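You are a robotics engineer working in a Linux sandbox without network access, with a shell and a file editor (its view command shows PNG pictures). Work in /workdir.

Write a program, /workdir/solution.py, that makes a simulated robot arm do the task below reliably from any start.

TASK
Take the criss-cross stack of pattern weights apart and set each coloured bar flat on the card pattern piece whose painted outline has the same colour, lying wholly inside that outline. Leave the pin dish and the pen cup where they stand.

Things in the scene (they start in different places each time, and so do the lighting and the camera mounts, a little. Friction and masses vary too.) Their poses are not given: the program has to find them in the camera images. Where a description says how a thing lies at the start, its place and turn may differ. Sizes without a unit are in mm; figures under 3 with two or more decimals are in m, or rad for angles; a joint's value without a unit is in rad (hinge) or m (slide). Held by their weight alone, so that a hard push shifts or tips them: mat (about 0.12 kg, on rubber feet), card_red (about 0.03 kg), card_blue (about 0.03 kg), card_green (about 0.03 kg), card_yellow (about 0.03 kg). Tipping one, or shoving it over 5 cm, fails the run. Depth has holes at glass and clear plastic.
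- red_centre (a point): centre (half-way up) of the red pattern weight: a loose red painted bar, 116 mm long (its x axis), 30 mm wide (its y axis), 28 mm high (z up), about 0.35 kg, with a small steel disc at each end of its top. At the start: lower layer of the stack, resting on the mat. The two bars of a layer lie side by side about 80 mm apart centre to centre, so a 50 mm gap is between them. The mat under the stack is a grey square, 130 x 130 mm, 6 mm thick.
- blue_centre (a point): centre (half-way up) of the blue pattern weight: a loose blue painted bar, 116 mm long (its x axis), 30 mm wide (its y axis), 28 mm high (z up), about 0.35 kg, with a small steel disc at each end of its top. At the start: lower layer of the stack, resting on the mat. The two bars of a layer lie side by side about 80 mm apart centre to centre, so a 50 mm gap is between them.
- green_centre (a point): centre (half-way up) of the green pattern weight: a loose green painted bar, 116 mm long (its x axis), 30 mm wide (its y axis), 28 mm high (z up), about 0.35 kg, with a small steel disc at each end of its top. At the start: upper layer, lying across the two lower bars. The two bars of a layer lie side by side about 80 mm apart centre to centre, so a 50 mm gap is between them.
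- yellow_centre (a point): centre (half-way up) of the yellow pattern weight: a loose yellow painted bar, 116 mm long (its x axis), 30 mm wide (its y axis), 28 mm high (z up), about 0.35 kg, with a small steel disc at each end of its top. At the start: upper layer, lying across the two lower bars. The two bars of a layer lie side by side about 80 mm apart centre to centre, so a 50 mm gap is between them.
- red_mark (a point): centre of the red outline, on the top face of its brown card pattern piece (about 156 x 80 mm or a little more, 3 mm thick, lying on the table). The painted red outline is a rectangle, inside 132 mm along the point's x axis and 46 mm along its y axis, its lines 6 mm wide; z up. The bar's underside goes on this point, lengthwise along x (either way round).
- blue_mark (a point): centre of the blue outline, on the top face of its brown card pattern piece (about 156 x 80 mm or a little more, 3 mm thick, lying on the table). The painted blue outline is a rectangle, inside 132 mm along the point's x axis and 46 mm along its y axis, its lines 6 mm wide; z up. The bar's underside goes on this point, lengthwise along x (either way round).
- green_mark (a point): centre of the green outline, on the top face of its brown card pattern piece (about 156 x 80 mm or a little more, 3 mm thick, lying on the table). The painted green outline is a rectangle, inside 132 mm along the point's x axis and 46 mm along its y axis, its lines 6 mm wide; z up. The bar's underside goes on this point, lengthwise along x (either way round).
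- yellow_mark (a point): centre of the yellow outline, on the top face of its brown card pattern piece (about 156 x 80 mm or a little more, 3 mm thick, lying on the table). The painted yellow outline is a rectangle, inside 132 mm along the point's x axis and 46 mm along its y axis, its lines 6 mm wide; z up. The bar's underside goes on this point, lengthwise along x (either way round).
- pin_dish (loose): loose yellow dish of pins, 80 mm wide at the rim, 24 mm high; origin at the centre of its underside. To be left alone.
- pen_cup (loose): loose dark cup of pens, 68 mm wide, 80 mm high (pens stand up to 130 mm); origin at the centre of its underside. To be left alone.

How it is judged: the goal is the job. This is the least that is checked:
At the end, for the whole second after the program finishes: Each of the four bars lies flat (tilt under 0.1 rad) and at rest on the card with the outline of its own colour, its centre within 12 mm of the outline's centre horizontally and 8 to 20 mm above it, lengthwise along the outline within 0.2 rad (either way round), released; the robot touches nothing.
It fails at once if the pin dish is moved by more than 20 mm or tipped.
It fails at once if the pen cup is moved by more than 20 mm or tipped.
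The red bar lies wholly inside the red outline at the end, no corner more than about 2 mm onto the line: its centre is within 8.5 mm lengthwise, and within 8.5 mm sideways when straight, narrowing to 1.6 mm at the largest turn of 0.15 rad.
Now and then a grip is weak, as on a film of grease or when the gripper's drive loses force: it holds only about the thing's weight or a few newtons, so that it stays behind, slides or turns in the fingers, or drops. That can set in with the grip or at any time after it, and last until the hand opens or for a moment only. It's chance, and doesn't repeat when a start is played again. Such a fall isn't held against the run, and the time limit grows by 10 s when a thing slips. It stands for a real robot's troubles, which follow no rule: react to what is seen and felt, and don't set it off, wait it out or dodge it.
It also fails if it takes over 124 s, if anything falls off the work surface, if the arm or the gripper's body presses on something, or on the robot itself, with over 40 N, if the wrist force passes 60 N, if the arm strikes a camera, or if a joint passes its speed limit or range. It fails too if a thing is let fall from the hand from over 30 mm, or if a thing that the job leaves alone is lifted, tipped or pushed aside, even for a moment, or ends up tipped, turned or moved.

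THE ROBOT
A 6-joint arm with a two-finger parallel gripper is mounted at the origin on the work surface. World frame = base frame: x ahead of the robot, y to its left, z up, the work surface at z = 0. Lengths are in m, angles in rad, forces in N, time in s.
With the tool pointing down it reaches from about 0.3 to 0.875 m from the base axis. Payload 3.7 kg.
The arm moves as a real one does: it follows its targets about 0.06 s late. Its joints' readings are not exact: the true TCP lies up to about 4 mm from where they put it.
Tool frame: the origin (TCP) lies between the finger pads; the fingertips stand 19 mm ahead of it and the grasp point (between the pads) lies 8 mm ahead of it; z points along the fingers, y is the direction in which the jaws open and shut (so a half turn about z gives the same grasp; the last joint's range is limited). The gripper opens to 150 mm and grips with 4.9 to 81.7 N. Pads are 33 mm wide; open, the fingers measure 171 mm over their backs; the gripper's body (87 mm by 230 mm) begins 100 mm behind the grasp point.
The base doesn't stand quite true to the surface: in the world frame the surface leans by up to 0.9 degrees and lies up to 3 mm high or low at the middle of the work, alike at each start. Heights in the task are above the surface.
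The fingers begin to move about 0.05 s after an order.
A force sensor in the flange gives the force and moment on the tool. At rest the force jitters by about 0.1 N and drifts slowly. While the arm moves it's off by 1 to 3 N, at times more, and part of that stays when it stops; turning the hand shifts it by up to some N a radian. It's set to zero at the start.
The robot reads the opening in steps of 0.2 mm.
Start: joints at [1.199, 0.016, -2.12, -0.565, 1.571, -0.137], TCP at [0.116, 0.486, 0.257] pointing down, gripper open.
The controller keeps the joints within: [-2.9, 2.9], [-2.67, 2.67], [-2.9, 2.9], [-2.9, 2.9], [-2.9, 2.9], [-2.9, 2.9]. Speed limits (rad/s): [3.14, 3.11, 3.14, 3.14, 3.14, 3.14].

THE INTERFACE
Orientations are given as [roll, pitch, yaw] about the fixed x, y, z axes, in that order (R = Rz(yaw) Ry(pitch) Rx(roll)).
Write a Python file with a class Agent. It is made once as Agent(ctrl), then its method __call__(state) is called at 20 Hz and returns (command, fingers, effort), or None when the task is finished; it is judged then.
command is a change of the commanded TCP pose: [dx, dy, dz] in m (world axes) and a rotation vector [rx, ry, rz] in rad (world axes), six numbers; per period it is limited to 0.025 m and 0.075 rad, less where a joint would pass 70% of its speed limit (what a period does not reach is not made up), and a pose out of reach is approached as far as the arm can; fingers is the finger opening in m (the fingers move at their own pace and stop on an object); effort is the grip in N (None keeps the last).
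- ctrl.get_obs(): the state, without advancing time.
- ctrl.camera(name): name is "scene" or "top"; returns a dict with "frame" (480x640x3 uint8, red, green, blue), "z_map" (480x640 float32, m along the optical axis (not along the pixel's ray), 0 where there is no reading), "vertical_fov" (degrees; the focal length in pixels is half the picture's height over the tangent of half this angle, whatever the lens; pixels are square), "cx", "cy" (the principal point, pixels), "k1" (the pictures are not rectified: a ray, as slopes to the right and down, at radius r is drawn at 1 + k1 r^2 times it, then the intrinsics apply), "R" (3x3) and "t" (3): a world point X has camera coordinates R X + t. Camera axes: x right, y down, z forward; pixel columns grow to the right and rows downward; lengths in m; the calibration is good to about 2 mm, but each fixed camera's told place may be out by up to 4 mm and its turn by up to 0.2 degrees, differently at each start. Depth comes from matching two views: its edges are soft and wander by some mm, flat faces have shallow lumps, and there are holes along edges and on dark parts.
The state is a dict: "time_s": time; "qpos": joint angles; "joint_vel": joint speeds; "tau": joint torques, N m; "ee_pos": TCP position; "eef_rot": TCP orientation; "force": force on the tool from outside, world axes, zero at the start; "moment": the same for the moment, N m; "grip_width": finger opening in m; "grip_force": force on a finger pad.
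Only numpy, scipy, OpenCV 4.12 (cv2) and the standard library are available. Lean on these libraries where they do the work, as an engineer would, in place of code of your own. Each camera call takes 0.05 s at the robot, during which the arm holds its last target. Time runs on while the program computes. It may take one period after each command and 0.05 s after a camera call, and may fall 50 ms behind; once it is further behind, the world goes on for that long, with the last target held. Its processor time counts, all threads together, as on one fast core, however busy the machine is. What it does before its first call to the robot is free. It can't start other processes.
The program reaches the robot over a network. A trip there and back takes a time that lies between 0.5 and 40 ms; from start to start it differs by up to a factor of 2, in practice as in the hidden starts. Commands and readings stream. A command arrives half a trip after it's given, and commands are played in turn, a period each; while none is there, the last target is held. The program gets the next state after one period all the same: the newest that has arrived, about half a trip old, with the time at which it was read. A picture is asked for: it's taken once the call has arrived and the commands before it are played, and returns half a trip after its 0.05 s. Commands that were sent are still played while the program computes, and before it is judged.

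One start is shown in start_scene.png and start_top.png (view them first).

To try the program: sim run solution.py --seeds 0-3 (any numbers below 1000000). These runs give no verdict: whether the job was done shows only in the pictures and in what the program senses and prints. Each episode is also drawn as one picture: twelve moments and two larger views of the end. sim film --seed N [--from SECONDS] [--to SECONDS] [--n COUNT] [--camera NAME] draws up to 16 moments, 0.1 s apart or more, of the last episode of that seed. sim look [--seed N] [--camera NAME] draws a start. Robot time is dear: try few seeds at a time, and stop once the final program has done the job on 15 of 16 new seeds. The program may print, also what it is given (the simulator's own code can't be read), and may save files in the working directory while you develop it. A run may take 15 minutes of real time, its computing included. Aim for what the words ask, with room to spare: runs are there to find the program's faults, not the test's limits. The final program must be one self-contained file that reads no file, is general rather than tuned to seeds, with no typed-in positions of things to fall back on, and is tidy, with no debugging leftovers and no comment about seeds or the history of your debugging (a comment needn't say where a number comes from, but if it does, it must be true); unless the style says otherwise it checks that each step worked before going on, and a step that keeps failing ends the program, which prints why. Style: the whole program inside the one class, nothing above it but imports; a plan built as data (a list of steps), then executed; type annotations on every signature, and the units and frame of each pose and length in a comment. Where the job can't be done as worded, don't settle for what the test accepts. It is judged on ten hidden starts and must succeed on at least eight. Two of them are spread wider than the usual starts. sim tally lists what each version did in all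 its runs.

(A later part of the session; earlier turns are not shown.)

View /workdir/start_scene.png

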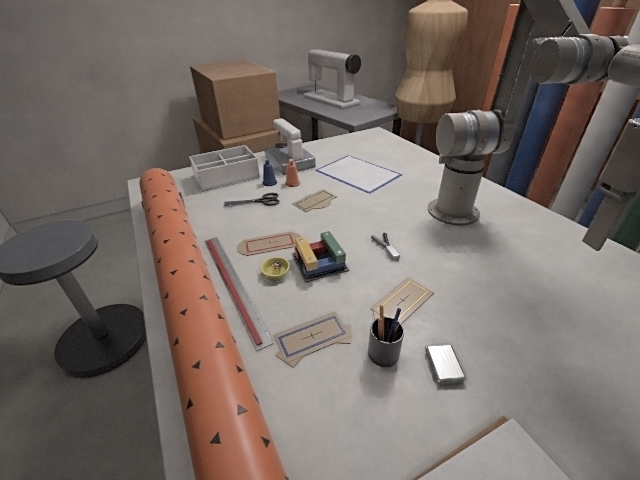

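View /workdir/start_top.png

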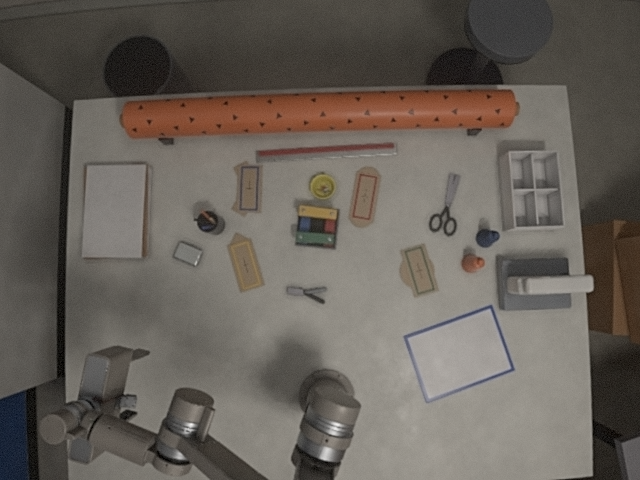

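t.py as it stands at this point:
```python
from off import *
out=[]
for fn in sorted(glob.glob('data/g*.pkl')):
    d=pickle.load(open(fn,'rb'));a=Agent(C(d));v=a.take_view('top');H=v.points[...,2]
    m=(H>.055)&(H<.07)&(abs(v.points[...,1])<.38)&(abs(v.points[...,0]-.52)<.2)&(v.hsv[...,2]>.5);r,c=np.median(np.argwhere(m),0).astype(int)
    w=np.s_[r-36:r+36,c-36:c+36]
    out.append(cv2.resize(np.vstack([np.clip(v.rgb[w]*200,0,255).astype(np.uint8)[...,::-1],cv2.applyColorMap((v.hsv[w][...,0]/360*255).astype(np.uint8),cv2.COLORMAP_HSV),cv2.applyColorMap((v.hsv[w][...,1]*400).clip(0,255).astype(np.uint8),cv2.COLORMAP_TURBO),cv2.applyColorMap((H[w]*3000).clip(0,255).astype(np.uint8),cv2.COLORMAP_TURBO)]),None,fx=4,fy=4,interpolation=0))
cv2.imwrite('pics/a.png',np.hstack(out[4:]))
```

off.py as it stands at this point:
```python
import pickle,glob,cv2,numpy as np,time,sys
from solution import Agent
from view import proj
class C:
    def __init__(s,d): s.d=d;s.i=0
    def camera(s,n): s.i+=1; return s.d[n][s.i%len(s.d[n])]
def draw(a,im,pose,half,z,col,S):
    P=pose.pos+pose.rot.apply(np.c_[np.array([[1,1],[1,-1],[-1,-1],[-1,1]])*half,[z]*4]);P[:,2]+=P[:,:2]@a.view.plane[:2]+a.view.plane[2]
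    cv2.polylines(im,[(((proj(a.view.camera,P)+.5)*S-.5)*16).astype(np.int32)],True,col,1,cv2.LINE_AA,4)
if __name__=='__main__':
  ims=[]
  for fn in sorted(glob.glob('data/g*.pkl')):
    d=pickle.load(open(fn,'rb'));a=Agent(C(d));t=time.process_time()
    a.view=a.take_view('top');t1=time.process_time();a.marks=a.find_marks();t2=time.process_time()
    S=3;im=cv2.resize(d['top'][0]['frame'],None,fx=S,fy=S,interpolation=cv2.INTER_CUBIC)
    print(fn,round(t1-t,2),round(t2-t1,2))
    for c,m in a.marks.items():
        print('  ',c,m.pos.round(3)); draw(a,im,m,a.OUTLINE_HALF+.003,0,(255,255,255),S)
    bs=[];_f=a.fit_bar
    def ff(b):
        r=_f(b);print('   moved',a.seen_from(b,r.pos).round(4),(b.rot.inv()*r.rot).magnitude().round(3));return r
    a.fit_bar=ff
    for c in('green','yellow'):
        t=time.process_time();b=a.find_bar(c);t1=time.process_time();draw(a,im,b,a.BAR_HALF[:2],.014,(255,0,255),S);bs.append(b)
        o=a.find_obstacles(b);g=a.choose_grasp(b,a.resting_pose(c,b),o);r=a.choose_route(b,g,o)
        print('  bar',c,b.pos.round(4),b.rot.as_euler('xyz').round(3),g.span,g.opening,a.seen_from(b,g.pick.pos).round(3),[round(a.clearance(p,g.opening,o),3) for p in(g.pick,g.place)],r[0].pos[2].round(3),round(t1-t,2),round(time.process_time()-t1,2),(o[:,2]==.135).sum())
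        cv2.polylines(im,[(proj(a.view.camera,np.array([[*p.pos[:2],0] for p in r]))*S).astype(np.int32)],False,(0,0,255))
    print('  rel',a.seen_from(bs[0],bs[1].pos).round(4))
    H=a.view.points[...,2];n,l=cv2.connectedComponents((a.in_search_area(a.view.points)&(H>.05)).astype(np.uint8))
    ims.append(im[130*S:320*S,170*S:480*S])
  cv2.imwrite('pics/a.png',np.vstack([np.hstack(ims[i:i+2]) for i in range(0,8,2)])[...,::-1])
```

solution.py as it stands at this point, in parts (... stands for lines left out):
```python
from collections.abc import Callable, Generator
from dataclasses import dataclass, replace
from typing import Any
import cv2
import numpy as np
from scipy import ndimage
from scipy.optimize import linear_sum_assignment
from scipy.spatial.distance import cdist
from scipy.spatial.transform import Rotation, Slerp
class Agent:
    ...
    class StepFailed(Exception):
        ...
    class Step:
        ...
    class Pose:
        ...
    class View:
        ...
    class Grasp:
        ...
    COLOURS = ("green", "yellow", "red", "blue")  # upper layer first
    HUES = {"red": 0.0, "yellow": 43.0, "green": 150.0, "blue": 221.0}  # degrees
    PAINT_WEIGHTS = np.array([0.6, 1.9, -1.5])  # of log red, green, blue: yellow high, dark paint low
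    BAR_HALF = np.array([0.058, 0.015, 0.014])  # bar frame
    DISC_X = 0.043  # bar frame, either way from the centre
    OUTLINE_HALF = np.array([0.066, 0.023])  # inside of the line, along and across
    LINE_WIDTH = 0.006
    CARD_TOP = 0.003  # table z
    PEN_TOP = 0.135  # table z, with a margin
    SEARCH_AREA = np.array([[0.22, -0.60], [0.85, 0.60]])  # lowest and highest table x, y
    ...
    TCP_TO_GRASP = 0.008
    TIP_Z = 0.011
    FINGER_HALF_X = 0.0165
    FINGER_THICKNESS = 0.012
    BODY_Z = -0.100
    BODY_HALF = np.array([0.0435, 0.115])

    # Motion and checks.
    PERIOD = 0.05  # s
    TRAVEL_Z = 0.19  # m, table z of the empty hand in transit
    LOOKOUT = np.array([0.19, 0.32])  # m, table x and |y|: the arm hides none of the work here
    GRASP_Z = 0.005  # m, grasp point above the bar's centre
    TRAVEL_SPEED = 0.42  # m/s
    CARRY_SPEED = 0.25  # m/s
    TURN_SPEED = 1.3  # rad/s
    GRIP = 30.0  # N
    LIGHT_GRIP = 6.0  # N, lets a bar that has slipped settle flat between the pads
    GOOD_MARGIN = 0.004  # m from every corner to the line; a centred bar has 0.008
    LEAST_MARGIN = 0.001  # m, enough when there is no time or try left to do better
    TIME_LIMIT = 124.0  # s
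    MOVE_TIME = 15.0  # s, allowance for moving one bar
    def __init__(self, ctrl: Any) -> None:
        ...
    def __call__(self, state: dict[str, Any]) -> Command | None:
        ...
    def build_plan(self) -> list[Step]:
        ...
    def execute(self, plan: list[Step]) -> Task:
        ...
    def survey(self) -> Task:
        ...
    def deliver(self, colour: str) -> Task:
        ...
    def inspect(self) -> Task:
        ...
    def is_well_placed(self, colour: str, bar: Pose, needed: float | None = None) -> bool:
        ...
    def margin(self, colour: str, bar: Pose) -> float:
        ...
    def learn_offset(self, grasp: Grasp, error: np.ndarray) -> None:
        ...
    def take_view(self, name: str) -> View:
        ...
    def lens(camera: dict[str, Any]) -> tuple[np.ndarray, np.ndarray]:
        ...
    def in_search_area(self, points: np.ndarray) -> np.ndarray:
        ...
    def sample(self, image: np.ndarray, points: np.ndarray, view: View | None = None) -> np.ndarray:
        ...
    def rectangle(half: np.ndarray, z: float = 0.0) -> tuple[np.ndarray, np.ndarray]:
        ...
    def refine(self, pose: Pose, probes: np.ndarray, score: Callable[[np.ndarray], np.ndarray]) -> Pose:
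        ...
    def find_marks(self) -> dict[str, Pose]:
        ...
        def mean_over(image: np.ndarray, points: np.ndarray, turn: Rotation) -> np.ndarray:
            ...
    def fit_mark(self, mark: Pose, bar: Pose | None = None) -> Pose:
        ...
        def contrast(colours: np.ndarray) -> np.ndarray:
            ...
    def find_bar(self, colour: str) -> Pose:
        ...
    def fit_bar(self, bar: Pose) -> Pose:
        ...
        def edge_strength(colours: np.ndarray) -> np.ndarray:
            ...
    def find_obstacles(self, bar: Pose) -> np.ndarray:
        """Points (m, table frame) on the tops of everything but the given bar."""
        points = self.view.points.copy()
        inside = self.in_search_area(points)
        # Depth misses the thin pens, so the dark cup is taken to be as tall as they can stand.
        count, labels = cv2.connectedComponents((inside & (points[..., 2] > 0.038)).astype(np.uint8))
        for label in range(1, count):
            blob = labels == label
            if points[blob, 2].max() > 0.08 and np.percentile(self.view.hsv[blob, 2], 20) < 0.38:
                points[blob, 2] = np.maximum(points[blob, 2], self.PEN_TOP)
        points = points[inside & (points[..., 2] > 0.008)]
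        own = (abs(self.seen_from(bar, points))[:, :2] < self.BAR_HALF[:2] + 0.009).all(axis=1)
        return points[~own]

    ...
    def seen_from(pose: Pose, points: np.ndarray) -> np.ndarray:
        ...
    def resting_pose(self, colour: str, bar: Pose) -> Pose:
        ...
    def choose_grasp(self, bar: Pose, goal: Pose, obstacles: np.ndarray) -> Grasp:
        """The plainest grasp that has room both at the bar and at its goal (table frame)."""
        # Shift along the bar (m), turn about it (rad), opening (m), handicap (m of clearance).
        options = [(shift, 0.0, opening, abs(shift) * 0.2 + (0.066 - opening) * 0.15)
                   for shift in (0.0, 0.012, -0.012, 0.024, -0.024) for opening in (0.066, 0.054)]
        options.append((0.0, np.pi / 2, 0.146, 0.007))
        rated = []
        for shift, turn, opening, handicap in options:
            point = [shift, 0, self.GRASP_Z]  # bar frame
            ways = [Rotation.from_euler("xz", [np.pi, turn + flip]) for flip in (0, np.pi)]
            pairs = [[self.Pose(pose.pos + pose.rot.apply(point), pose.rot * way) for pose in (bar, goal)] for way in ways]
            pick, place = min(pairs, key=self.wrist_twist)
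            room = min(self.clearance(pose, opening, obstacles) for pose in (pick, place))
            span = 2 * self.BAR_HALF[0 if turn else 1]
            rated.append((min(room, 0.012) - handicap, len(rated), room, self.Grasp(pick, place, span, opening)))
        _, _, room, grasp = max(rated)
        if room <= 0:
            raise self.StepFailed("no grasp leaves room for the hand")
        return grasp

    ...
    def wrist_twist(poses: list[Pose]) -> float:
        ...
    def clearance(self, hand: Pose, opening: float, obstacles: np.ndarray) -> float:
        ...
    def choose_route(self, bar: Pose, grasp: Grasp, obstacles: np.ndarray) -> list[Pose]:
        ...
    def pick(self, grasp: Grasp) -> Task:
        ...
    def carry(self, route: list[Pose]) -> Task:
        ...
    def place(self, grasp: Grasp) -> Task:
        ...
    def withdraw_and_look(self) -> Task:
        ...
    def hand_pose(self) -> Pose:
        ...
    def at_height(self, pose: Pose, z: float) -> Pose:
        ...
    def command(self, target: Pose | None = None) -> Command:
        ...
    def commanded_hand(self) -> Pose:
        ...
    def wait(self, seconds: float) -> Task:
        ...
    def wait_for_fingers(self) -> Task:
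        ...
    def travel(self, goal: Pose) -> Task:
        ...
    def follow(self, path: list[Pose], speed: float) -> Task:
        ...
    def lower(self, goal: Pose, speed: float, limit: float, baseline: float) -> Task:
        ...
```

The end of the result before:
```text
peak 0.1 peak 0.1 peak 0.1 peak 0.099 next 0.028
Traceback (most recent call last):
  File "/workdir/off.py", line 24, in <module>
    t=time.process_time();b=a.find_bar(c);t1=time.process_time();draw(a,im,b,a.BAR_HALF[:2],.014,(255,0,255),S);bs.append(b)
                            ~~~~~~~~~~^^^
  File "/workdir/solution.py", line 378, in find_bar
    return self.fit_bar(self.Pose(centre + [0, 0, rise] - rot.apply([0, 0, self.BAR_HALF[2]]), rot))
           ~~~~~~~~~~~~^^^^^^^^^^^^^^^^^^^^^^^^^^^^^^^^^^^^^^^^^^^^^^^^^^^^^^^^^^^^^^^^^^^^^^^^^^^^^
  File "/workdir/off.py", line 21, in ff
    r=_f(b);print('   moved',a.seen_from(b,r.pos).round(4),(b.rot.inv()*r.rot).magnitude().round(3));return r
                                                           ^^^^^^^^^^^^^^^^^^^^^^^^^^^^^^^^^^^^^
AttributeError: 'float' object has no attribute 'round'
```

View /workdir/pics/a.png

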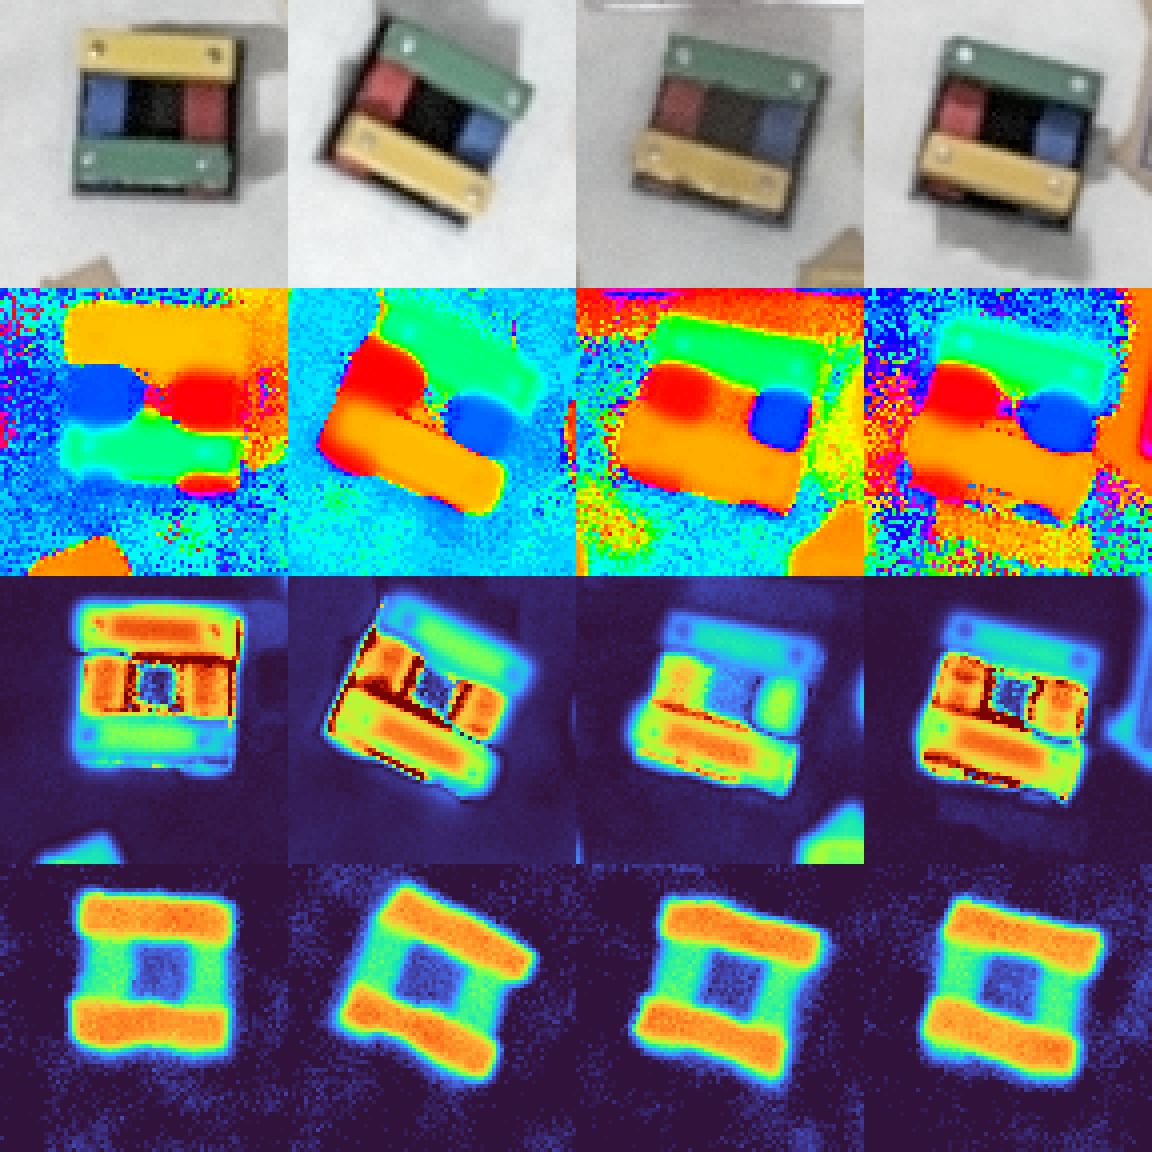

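```bash
cd /workdir; rm pics/a.png; sed -i 's/(b.rot.inv()\*r.rot).magnitude().round(3)/round((b.rot.inv()*r.rot).magnitude(),3)/' off.py
OMP_NUM_THREADS=1 python3 off.py | grep -E 'peak|bar|moved|rel'
```

View /workdir/pics/a.png

```text
peak 0.1 peak 0.1 peak 0.1 peak 0.099 next 0.028
   moved [0.0022 0.0007 0.    ] 0.004
  bar green [ 0.5309 -0.152   0.0465] [0.    0.    1.358] 0.03 0.066 [0.    0.    0.005] [0.015, 0.01] 0.081 0.05 0.24 538
   moved [ 0.0015 -0.0004  0.    ] 0.02
  bar yellow [ 0.6094 -0.1697  0.0475] [0.    0.    1.391] 0.03 0.066 [0.    0.    0.005] [0.014, 0.083] 0.11 0.04 0.24 538
  rel [-0.0008 -0.0804  0.001 ]
peak 0.1 peak 0.1 peak 0.095 peak 0.088 next 0.026
   moved [ 0.0036 -0.0004  0.    ] 0.028
  bar green [ 0.4586 -0.1527  0.049 ] [0.    0.    1.186] 0.03 0.066 [0.    0.    0.005] [0.021, 0.013] 0.082 0.05 0.27 429
   moved [ 0.0009 -0.0009  0.    ] 0.012
  bar yellow [ 0.5315 -0.1843  0.0481] [0.    0.    1.146] 0.03 0.066 [0.    0.    0.005] [0.014, 0.024] 0.112 0.05 0.26 429
  rel [-0.0019 -0.0793 -0.0009]
peak 0.1 peak 0.099 peak 0.098 peak 0.096 next 0.028
   moved [ 0.0008 -0.0023  0.    ] 0.051
  bar green [0.4635 0.2673 0.0471] [0.    0.    1.593] 0.03 0.066 [0.    0.    0.005] [0.017, 0.03] 0.083 0.05 0.28 364
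   moved [-0.0019 -0.002   0.    ] 0.004
  bar yellow [0.3823 0.272  0.0485] [0.    0.    1.517] 0.03 0.066 [0.    0.    0.005] [0.017, 0.021] 0.083 0.05 0.24 364
  rel [0.0064 0.0811 0.0014]
peak 0.1 peak 0.1 peak 0.1 peak 0.1 next 0.03
   moved [ 0.0005 -0.0006  0.    ] 0.028
  bar green [ 0.5602 -0.0716  0.047 ] [0.    0.    1.798] 0.03 0.054 [0.    0.    0.005] [0.018, 0.011] 0.082 0.05 0.26 418
   moved [-0.0008 -0.0027  0.    ] 0.009
  bar yellow [ 0.638  -0.0553  0.0478] [0.   0.   1.77] 0.03 0.054 [0.    0.    0.005] [0.022, 0.009] 0.108 0.06 0.28 418
  rel [-0.0016 -0.0794  0.0009]
peak 0.1 peak 0.1 peak 0.099 peak 0.093 next 0.03
   moved [-0.0019  0.0003  0.    ] 0.004
  bar green [0.5388 0.1436 0.0477] [0.    0.    1.513] 0.03 0.066 [0.    0.    0.005] [0.011, 0.026] 0.084 0.05 0.3 411
   moved [-0.0012 -0.0011  0.    ] 0.012
  bar yellow [0.6215 0.1386 0.0476] [0.    0.    1.483] 0.03 0.066 [0.    0.    0.005] [0.011, 0.067] 0.109 0.05 0.3 411
  rel [-0.0003 -0.0828 -0.    ]
peak 0.1 peak 0.099 peak 0.096 peak 0.092 next 0.026
   moved [ 0.0012 -0.0004  0.    ] 0.0
  bar green [ 0.4299 -0.3568  0.047 ] [0.    0.    1.106] 0.03 0.066 [0.    0.    0.005] [0.013, 0.041] 0.082 0.05 0.23 412
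   moved [0.0019 0.0013 0.    ] 0.047
  bar yellow [ 0.3576 -0.3239  0.0482] [0.    0.    1.122] 0.03 0.066 [0.    0.    0.005] [0.017, 0.028] 0.081 0.05 0.25 412
  rel [-0.003   0.0794  0.0012]
peak 0.1 peak 0.099 peak 0.098 peak 0.098 next 0.035
   moved [0.0011 0.0001 0.    ] 0.023
  bar green [0.685  0.0795 0.0485] [0.    0.    1.364] 0.03 0.066 [-0.012  0.     0.005] [0.011, 0.018] 0.11 0.05 0.29 408
   moved [0.0013 0.0004 0.    ] 0.012
  bar yellow [0.6073 0.1005 0.0479] [0.    0.    1.289] 0.03 0.066 [0.    0.    0.005] [0.017, 0.009] 0.081 0.05 0.22 408
  rel [ 0.0046  0.0804 -0.0006]
peak 0.1 peak 0.1 peak 0.099 peak 0.099 next 0.029
   moved [0.0013 0.0013 0.    ] 0.004
Traceback (most recent call last):
  File "/workdir/off.py", line 25, in <module>
    o=a.find_obstacles(b);g=a.choose_grasp(b,a.resting_pose(c,b),o);r=a.choose_route(b,g,o)
                            ~~~~~~~~~~~~~~^^^^^^^^^^^^^^^^^^^^^^^^^
  File "/workdir/solution.py", line 438, in choose_grasp
    raise self.StepFailed("no grasp leaves room for the hand")
solution.Agent.StepFailed: no grasp leaves room for the hand
```

```text
The path /workdir/pics/a.png does not exist. Please provide a valid path.
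```

```bash
cd /workdir; cat > t.py <<'E'
from off import *
d=pickle.load(open(glob.glob('data/g7*')[0],'rb'));a=Agent(C(d));a.view=a.take_view('top');a.marks=a.find_marks()
b=a.find_bar('green');o=a.find_obstacles(b);g=a.resting_pose('green',b);print(b.pos,g.pos)
cl=a.clearance
def c(h,op,o):
    r=cl(h,op,o);print(h.pos.round(3),op,round(r,4));return r
a.clearance=c
t=o[o[:,2]==.135];print(t.min(0),t.max(0))
im=np.zeros((640,1200,3),np.uint8)
for p in o[np.argsort(o[:,2])]: cv2.circle(im,(int(600-p[1]*1000),int(850-p[0]*1000)),2,cv2.applyColorMap(np.uint8([[min(255,p[2]*1800)]]),cv2.COLORMAP_TURBO)[0,0].tolist(),-1)
cv2.imwrite('pics/a.png',im)
a.choose_grasp(b,g,o)
E
python3 t.py
```

View /workdir/pics/a.png

```text
peak 0.1 peak 0.1 peak 0.099 peak 0.099 next 0.029
[[-0.05, -0.04, -0.17], [0.02, -0.11, 0.03], [0.23, -0.03, -0.23], [-0.03, 0.17, -0.19]] [0.99 0.99 1.   1.  ]
[ 0.64121545 -0.06773476  0.04698711] [0.60315 0.2659  0.017  ]
[0.58398857 0.37100974 0.135     ] [0.66253534 0.45983468 0.135     ]
[ 0.641 -0.068  0.052] 0.066 0.0137
[0.603 0.266 0.022] 0.066 0.0
[ 0.641 -0.068  0.052] 0.054 0.0176
[0.603 0.266 0.022] 0.054 0.0
[ 0.644 -0.056  0.052] 0.066 0.0092
[0.615 0.266 0.022] 0.066 0.0
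[ 0.644 -0.056  0.052] 0.054 0.0097
[0.615 0.266 0.022] 0.054 0.0
[ 0.638 -0.079  0.052] 0.066 0.008
[0.591 0.265 0.022] 0.066 0.0
[ 0.638 -0.079  0.052] 0.054 0.008
[0.591 0.265 0.022] 0.054 0.0
[ 0.647 -0.044  0.052] 0.066 0.0058
[0.627 0.267 0.022] 0.066 0.0
[ 0.647 -0.044  0.052] 0.054 0.0058
[0.627 0.267 0.022] 0.054 0.0
[ 0.636 -0.091  0.052] 0.066 0.0066
[0.579 0.265 0.022] 0.066 0.0
[ 0.636 -0.091  0.052] 0.054 0.0066
[0.579 0.265 0.022] 0.054 0.0
[ 0.641 -0.068  0.052] 0.146 0.0251
[0.603 0.266 0.022] 0.146 0.0058
Traceback (most recent call last):
  File "/workdir/t.py", line 12, in <module>
    a.choose_grasp(b,g,o)
    ~~~~~~~~~~~~~~^^^^^^^
  File "/workdir/solution.py", line 438, in choose_grasp
    raise self.StepFailed("no grasp leaves room for the hand")
solution.Agent.StepFailed: no grasp leaves room for the hand
```

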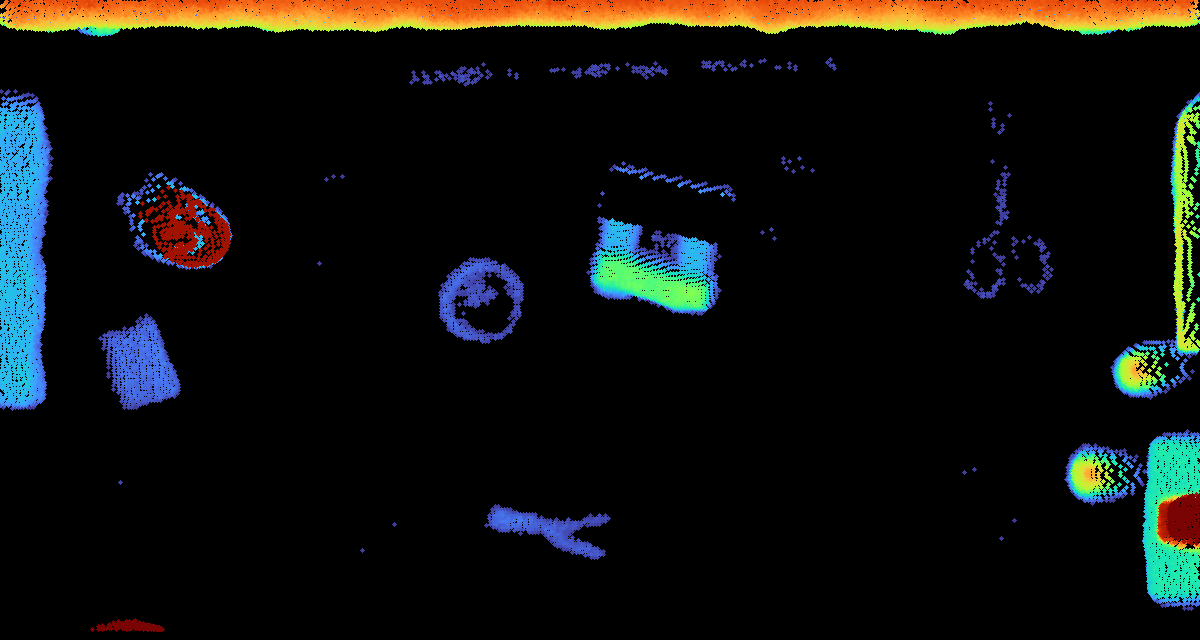

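```bash
cd /workdir; python3 - <<'E'
s=open('solution.py').read()
def rep(a,b):
    global s
    assert a in s,a
    s=s.replace(a,b)
rep("        points = points[inside & (points[..., 2] > 0.008)]","        points = points[inside & (cv2.medianBlur(points[..., 2].astype(np.float32), 3) > 0.008) & (points[..., 2] > 0.008)]")
rep('''            rated.append((min(room, 0.012) - handicap, len(rated), room, self.Grasp(pick, place, span, opening)))
        _, _, room, grasp = max(rated)
        if room <= 0:
            raise self.StepFailed("no grasp leaves room for the hand")
        return grasp
''','''            if room > 0:
                crowding = max(self.AMPLE_ROOM - room, 0) ** 2 / self.AMPLE_ROOM
                rated.append((crowding + handicap, len(rated), self.Grasp(pick, place, span, opening)))
        if not rated:
            raise self.StepFailed("no grasp leaves room for the hand")
        return min(rated)[2]
''')
rep("0.146, 0.007","0.146, 0.004")
rep("    TRAVEL_SPEED =","    AMPLE_ROOM = 0.015  # m between the hand and any obstacle\n    TRAVEL_SPEED =")
s=''.join(l for l in s.splitlines(True) if '#DBG' not in l)
open('solution.py','w').write(s)
E
OMP_NUM_THREADS=1 python3 off.py | grep -E 'bar'
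cat > logtail.py <<'E'

import pickle
_Base=Agent
class Agent(_Base):
    def __init__(s,ctrl):
        s.log=[];s.views=[];s.phase='';s.id=None
        super().__init__(ctrl)
    def __call__(s,st):
        r=super().__call__(st)
        s.log.append((s.phase,st,None if r is None else (r[1],r[2]),s.commanded and s.commanded.pos))
        if r is None:
            s.views.append(('scene',st['time_s'],[s.ctrl.camera('scene') for _ in range(3)]))
            pickle.dump(dict(log=s.log,views=s.views),open('data/r_%s.pkl'%s.id,'wb'));print('id',s.id)
        return r
    def take_view(s,name):
        real=s.ctrl;shots=[]
        class P:
            def camera(_,n): shots.append(real.camera(n));return shots[-1]
        s.ctrl=P();v=super().take_view(name);s.ctrl=real
        s.views.append((name,s.state['time_s'],shots))
        if s.id is None: s.id=int(abs(shots[0]['t'][0])*1e6)
        return v
    def pick(s,g):
        s.phase='pick';print('%.1f pick'%s.state['time_s'],g.pick.pos.round(3),g.place.pos.round(3),g.span,g.opening);yield from super().pick(g)
    def carry(s,r):
        s.phase='carry';yield from super().carry(r)
    def place(s,g):
        s.phase='place';r=yield from super().place(g);print('   seat err',((s.hand_pose().pos-g.place.pos)*1000).round(1),r);return r
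    def withdraw_and_look(s):
        s.phase='look';yield from super().withdraw_and_look()
    def learn_offset(s,g,e):
        super().learn_offset(g,e);print('   err',(e*1000).round(1),'offset',(s.offset*1000).round(1))
E
cat solution.py logtail.py > dbg.py; sim run dbg.py --seeds 0,7 || sim run dbg.py --seeds 7
```

View /workdir/pics/a.png

```text
  bar green [ 0.5309 -0.152   0.0465] [0.    0.    1.358] 0.03 0.066 [0.    0.    0.005] [0.015, 0.049] 0.081 0.05 0.25 538
  bar yellow [ 0.6094 -0.1697  0.0475] [0.    0.    1.391] 0.03 0.066 [0.    0.    0.005] [0.014, 0.11] 0.11 0.05 0.28 538
  bar green [ 0.4586 -0.1527  0.049 ] [0.    0.    1.186] 0.03 0.066 [0.    0.    0.005] [0.021, 0.018] 0.082 0.06 0.26 429
  bar yellow [ 0.5315 -0.1843  0.0481] [0.    0.    1.146] 0.03 0.066 [0.    0.    0.005] [0.014, 0.09] 0.111 0.05 0.22 429
  bar green [0.4635 0.2673 0.0471] [0.    0.    1.593] 0.03 0.066 [0.    0.    0.005] [0.017, 0.112] 0.083 0.06 0.27 364
  bar yellow [0.3823 0.272  0.0485] [0.    0.    1.517] 0.03 0.066 [0.    0.    0.005] [0.017, 0.041] 0.086 0.06 0.23 364
  bar green [ 0.5602 -0.0716  0.047 ] [0.    0.    1.798] 0.03 0.066 [0.    0.    0.005] [0.018, 0.047] 0.082 0.05 0.26 418
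  bar yellow [ 0.638  -0.0553  0.0478] [0.   0.   1.77] 0.116 0.146 [0.    0.    0.005] [0.03, 0.057] 0.11 0.06 0.29 418
  bar green [0.5388 0.1436 0.0477] [0.    0.    1.513] 0.03 0.066 [0.    0.    0.005] [0.011, 0.026] 0.084 0.05 0.3 411
  bar yellow [0.6215 0.1386 0.0476] [0.    0.    1.483] 0.03 0.066 [0.    0.    0.005] [0.011, 0.067] 0.109 0.05 0.29 411
  bar green [ 0.4299 -0.3568  0.047 ] [0.    0.    1.106] 0.03 0.066 [0.    0.    0.005] [0.013, 0.049] 0.082 0.05 0.23 412
  bar yellow [ 0.3576 -0.3239  0.0482] [0.    0.    1.122] 0.03 0.066 [0.    0.    0.005] [0.017, 0.028] 0.082 0.05 0.25 412
  bar green [0.685  0.0795 0.0485] [0.    0.    1.364] 0.03 0.066 [0.    0.    0.005] [0.017, 0.033] 0.109 0.05 0.31 408
  bar yellow [0.6073 0.1005 0.0479] [0.    0.    1.289] 0.03 0.066 [0.    0.    0.005] [0.017, 0.115] 0.081 0.05 0.32 408
  bar green [ 0.6412 -0.0677  0.047 ] [0.    0.    1.342] 0.116 0.146 [0.    0.    0.005] [0.025, 0.061] 0.105 0.07 0.29 438
  bar yellow [ 0.5667 -0.0504  0.0466] [0.    0.    1.317] 0.03 0.066 [0.    0.    0.005] [0.017, 0.047] 0.082 0.05 0.26 438
seed 0: stopped at 124.01 s: out of time (124.01 s, 0.53 s of it while the program computed)
  peaks (forces smoothed over 0.04 s; joint_speed as a share of its limit): {'wrist_N': 12.66, 'joint_speed': 0.55}
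  printed:
    0.0 pick [ 0.531 -0.152  0.052] [ 0.384 -0.358  0.022] 0.03 0.066
       seat err [ 0.3 -0.2 -2.2] True
       err [17.   9.9] offset [ -4.  -12.6]
    13.1 s, deliver green: it lies -7.4 mm inside the line
    14.2 pick [ 0.4   -0.36   0.021] [ 0.384 -0.358  0.022] 0.03 0.066
       seat err [ 0.3 -0.2 -1.9] True
       err [-16.   -0.3] offset [-5.  -9.9]
    22.2 s, deliver green: it lies -8.2 mm inside the line
    23.4 pick [ 0.368 -0.359  0.021] [ 0.384 -0.358  0.022] 0.03 0.066
       seat err [ 0.3 -0.1 -1.9] True
       err [13.9 -9.8] offset [-5.3 -7.5]
    31.5 s, deliver green: it lies -7.7 mm inside the line
    32.6 pick [ 0.398 -0.368  0.021] [ 0.384 -0.359  0.022] 0.116 0.146
       seat err [ 0.3 -0.2 -1.9] True
       err [ 1.  -1.1] offset [-6.2 -7.2]
    41.5 pick [ 0.609 -0.169  0.052] [0.568 0.128 0.022] 0.03 0.066
       seat err [ 0.3  0.1 -3.1] True
       err [-0.2 -3.6] offset [-5.2 -5.6]
    53.2 s, deliver yellow: it lies 2.2 mm inside the line
    54.4 pick [0.567 0.124 0.021] [0.568 0.129 0.022] 0.03 0.066
       seat err [ 0.4  0.2 -1.9] True
       err [ 2.3 -2.4] offset [-4.9 -4.6]
    63.4 pick [ 0.563 -0.197  0.024] [0.513 0.305 0.022] 0.03 0.066
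       seat err [ 0.3  0.3 -3. ] True
       err [-8.7  4.3] offset [-3.5 -5.5]
    76.1 s, deliver red: it lies -1.6 mm inside the line
    77.3 pick [ 0.603 -0.127  0.025] [0.489 0.004 0.022] 0.03 0.066
       seat err [ 0.3  0.1 -3.1] True
       err [ 2.4 -3. ] offset [-2.5 -4.5]
    88.2 pick [ 0.4   -0.364  0.021] [ 0.384 -0.358  0.022] 0.116 0.146
       seat err [ 0.3 -0.2 -1.8] True
       err [ 1.6 -1.4] offset [-3.8 -4.3]
    green: every corner 6.1 mm or more inside the line
    98.0 pick [0.575 0.126 0.022] [0.567 0.126 0.022] 0.03 0.066
       seat err [ 0.4  0.2 -1.2] True
       err [ 2.1 -0.8] offset [-3.7 -3.8]
    107.4 s, inspect: it lies -1.4 mm inside the line
    108.5 pick [ 0.394 -0.362  0.022] [ 0.384 -0.359  0.022] 0.116 0.146
       seat err [ 0.3 -0.2 -1.8] True
       err [ 1.2 -1.3] offset [-4.6 -3.7]
    green: every corner 6.5 mm or more inside the line
    yellow: every corner 2.9 mm or more inside the line
    118.5 pick [0.52  0.307 0.021] [0.513 0.305 0.022] 0.03 0.066
seed 7: stopped at 144.01 s: out of time (144.01 s, 0.57 s of it while the program computed)
  peaks (forces smoothed over 0.04 s; joint_speed as a share of its limit): {'wrist_N': 16.34, 'joint_speed': 0.67}
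  printed:
    0.1 pick [ 0.641 -0.068  0.053] [0.603 0.266 0.022] 0.116 0.146
       seat err [ 0.5  0.1 -1. ] True
       err [ 2.  -5.1] offset [-1.4  7.6]
    13.8 s, deliver green: it lies 3.0 mm inside the line
    14.9 pick [0.605 0.261 0.021] [0.603 0.266 0.022] 0.116 0.146
       seat err [ 0.5  0.3 -2.1] True
       err [-13.6   0.3] offset [6.5 1.9]
    23.9 s, deliver green: it lies -5.7 mm inside the line
    25.0 s, deliver green: no grasp leaves room for the hand
    26.1 pick [0.589 0.266 0.022] [0.603 0.266 0.022] 0.116 0.146
       seat err [ 0.5  0.3 -0.3] True
       err [8.3 0.1] offset [2.3 3.6]
    35.1 s, deliver green: it lies -0.4 mm inside the line
    36.2 pick [0.612 0.267 0.022] [0.603 0.266 0.022] 0.116 0.146
       seat err [ 0.5  0.4 -0.9] True
       err [1.5 0.8] offset [1.5 3.7]
    45.0 pick [ 0.565 -0.054  0.052] [ 0.362 -0.37   0.022] 0.03 0.066
    49.5 s, deliver yellow: the bar slipped out of the fingers
    52.3 pick [ 0.564 -0.054  0.051] [ 0.362 -0.37   0.022] 0.03 0.066
       seat err [ 0.3 -0.2  0.8] True
       err [2.2 6.5] offset [0.  1.6]
    70.8 s, deliver yellow: it lies 1.2 mm inside the line
    72.0 pick [ 0.364 -0.363  0.022] [ 0.356 -0.378  0.022] 0.116 0.146
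       seat err [ 0.3 -0.2 -0.4] True
       err [3.1 0.4] offset [-1.4  0.4]
    79.8 s, deliver yellow: it lies -4.4 mm inside the line
    81.0 pick [ 0.359 -0.378  0.023] [ 0.358 -0.382  0.022] 0.116 0.146
       seat err [ 0.3 -0.2  0.2] True
       err [ 2.8 -6.6] offset [-1.1  0.7]
    88.7 pick [ 0.61  -0.021  0.023] [0.36  0.229 0.022] 0.116 0.146
       seat err [ 0.1  0.3 -3.7] True
       err [-5.3  0.7] offset [1.6 0.9]
    100.4 pick [ 0.583 -0.092  0.025] [ 0.636 -0.2    0.022] 0.03 0.066
       seat err [ 0.5  0.  -0.9] True
       err [6.6 4.5] offset [ 1.9 -3. ]
    111.1 s, deliver blue: it lies 0.0 mm inside the line
    112.2 pick [ 0.654 -0.197  0.022] [ 0.648 -0.201  0.022] 0.116 0.146
       seat err [ 0.5 -0.1 -1.6] True
       err [  4.1 -11.6] offset [-2.  -1.8]
    121.7 s, deliver blue: it lies -1.8 mm inside the line
    122.8 pick [ 0.64  -0.211  0.022] [ 0.647 -0.202  0.022] 0.03 0.066
       seat err [ 0.5 -0.1 -1. ] True
       err [10.4 -1.1] offset [-2.1 -2.1]
    132.1 s, deliver blue: it lies -0.9 mm inside the line
    133.2 pick [ 0.658 -0.203  0.021] [ 0.649 -0.202  0.022] 0.03 0.066
       seat err [ 0.5 -0.  -1.6] True
       err [ 4.7 -0.7] offset [-2.1 -2.1]
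    142.5 pick [0.584 0.273 0.022] [0.604 0.267 0.022] 0.116 0.146
seed 0 drawn, picture: /workdir/pics/film_10_0.png
seed 7 drawn, picture: /workdir/pics/film_10_7.png
2 run
```

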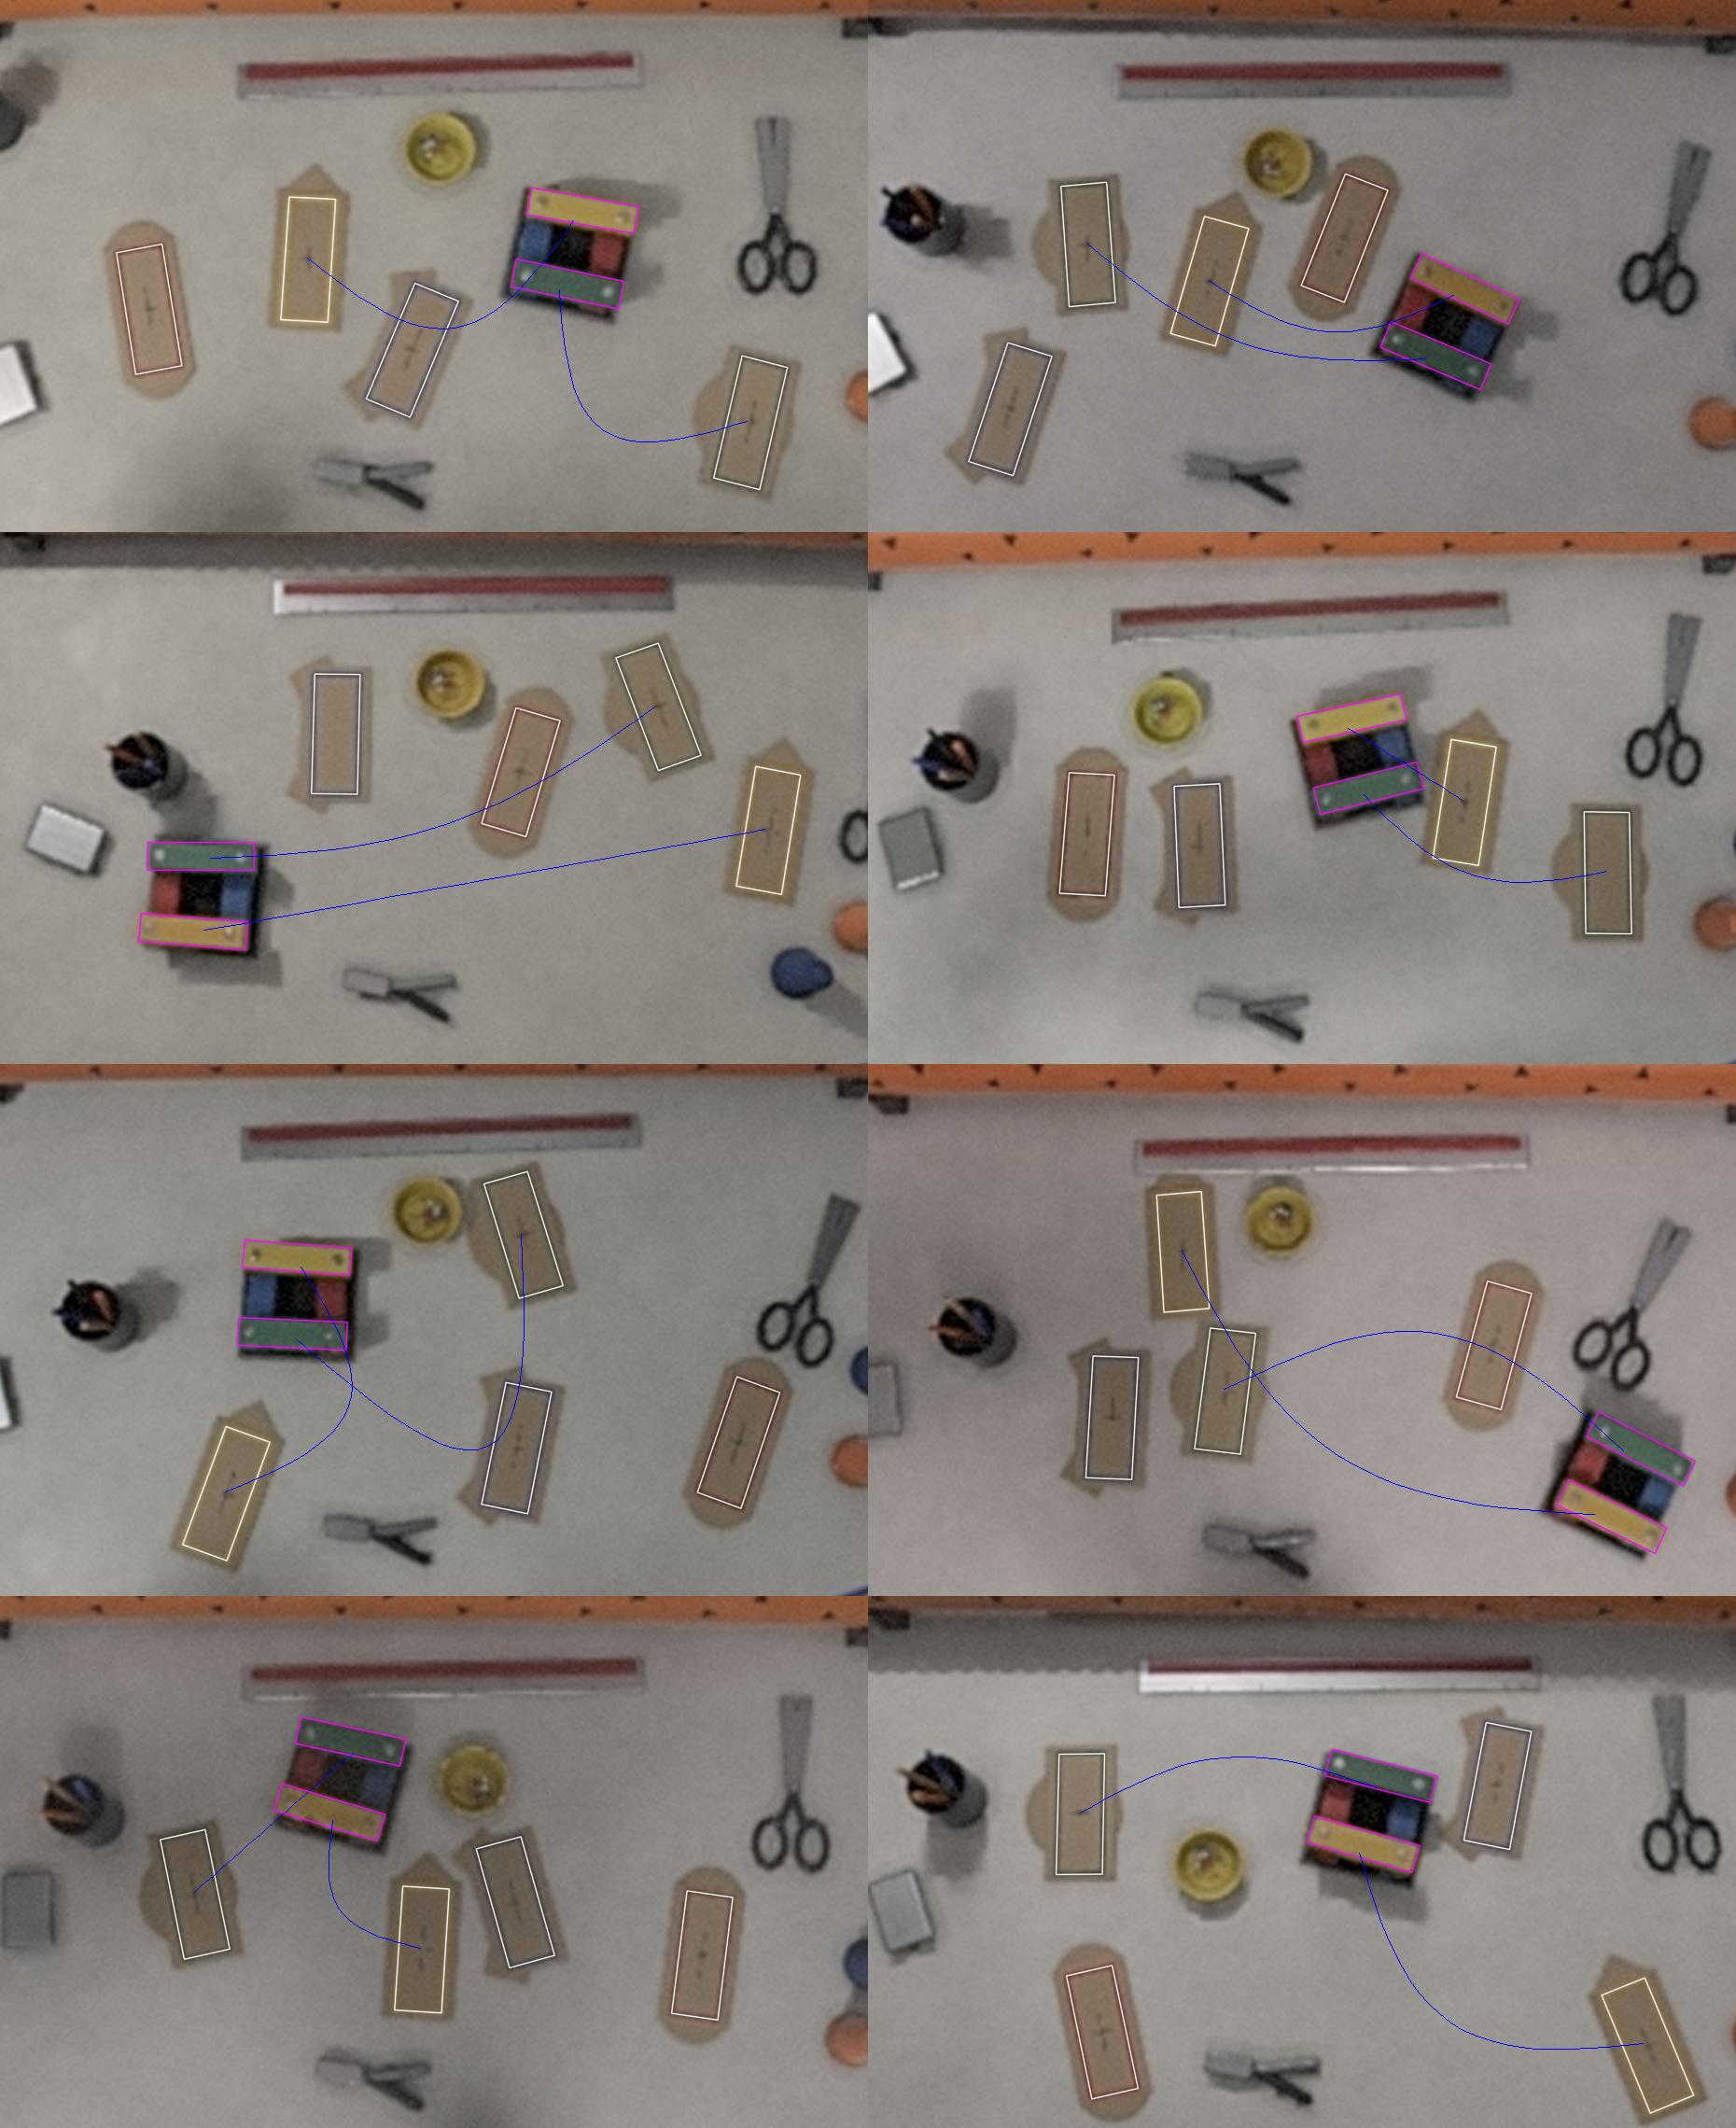

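```bash
cd /workdir; cat solution.py logtail.py > dbg.py; cat >> dbg.py <<'E'
    def is_well_placed(s,c,b,n=None): return s.moves[c]>0
    def learn_offset(s,g,e): print('   err',(e*1000).round(1))
E
sim run dbg.py --seeds 0,5,6
```

View /workdir/pics/film_10_7.png

```text
seed 0: ran (50.03 s, 0.49 s of it while the program computed)
  peaks (forces smoothed over 0.04 s; joint_speed as a share of its limit): {'wrist_N': 8.92, 'joint_speed': 0.55}
  printed:
    0.0 pick [ 0.531 -0.152  0.052] [ 0.384 -0.358  0.022] 0.03 0.066
       seat err [ 0.3 -0.2 -2.2] True
       err [13.6  9.2]
    13.0 pick [ 0.609 -0.17   0.053] [0.568 0.128 0.022] 0.03 0.066
       seat err [ 0.3  0.1 -2.4] True
       err [-2.2  3.7]
    24.9 pick [ 0.587 -0.203  0.024] [0.537 0.309 0.022] 0.03 0.066
       seat err [ 0.4  0.3 -2.9] True
       err [-9.3  5.8]
    37.7 pick [ 0.579 -0.121  0.025] [0.467 0.013 0.022] 0.03 0.066
       seat err [ 0.3  0.1 -2.4] True
       err [5.5 4.3]
    green: every corner -9.2 mm or more inside the line
    yellow: every corner 2.6 mm or more inside the line
    red: every corner 0.6 mm or more inside the line
    blue: every corner 1.0 mm or more inside the line
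    Done after 48.5 s.
    id 19681
seed 5: ran (49.68 s, 0.51 s of it while the program computed)
  peaks (forces smoothed over 0.04 s; joint_speed as a share of its limit): {'wrist_N': 16.48, 'joint_speed': 0.65}
  printed:
    0.0 pick [0.539 0.144 0.053] [ 0.658 -0.112  0.022] 0.03 0.066
       seat err [ 0.4  0.1 -1.1] True
       err [-0.2  4.5]
    13.4 pick [0.621 0.139 0.053] [0.37  0.223 0.022] 0.03 0.066
       seat err [ 0.3  0.3 -2.4] True
       err [1.8 1.5]
    25.0 pick [0.579 0.104 0.025] [ 0.418 -0.348  0.022] 0.03 0.066
       seat err [ 0.4 -0.1 -2.3] True
       err [-5.3 10.6]
    36.2 pick [0.583 0.186 0.025] [ 0.416 -0.099  0.022] 0.116 0.146
       seat err [ 0.4  0.  -2.4] True
       err [ 8.4 -6.4]
    green: every corner 2.0 mm or more inside the line
    yellow: every corner 4.4 mm or more inside the line
    red: every corner 6.5 mm or more inside the line
    blue: every corner -1.8 mm or more inside the line
    Done after 48.2 s.
    id 12298
seed 6: ran (53.07 s, 0.51 s of it while the program computed)
  peaks (forces smoothed over 0.04 s; joint_speed as a share of its limit): {'wrist_N': 9.32, 'joint_speed': 0.55}
  printed:
    0.1 pick [0.685 0.08  0.054] [0.523 0.255 0.022] 0.03 0.066
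       seat err [ 0.3  0.2 -0.5] True
       err [-11.6  -1.7]
    13.1 pick [0.607 0.101 0.053] [ 0.465 -0.     0.022] 0.03 0.066
       seat err [ 0.3  0.1 -1.8] True
       err [-1.3 -0.3]
    24.1 pick [0.658 0.133 0.025] [ 0.462 -0.313  0.022] 0.03 0.066
       seat err [ 0.2 -0.1 -2.9] True
       err [10.2 -2.3]
    36.8 pick [0.628 0.055 0.024] [ 0.519 -0.103  0.022] 0.03 0.066
       seat err [ 0.4  0.  -2.8] True
       err [17.1 -0.1]
    green: every corner -5.8 mm or more inside the line
    yellow: every corner 4.2 mm or more inside the line
    48.2 s, inspect: the red bar is not to be seen whole
    green: every corner -5.7 mm or more inside the line
    yellow: every corner 4.0 mm or more inside the line
    49.3 s, inspect: the red bar is not to be seen whole
    green: every corner -7.0 mm or more inside the line
    yellow: every corner 4.1 mm or more inside the line
    50.4 s, inspect: the red bar is not to be seen whole
    Stopped: 'inspect' failed 3 times, for the reasons above.
    id 30744
seed 0 drawn, picture: /workdir/pics/film_13_0.png
seed 5 drawn, picture: /workdir/pics/film_13_5.png
seed 6 drawn, picture: /workdir/pics/film_13_6.png
3 run
```

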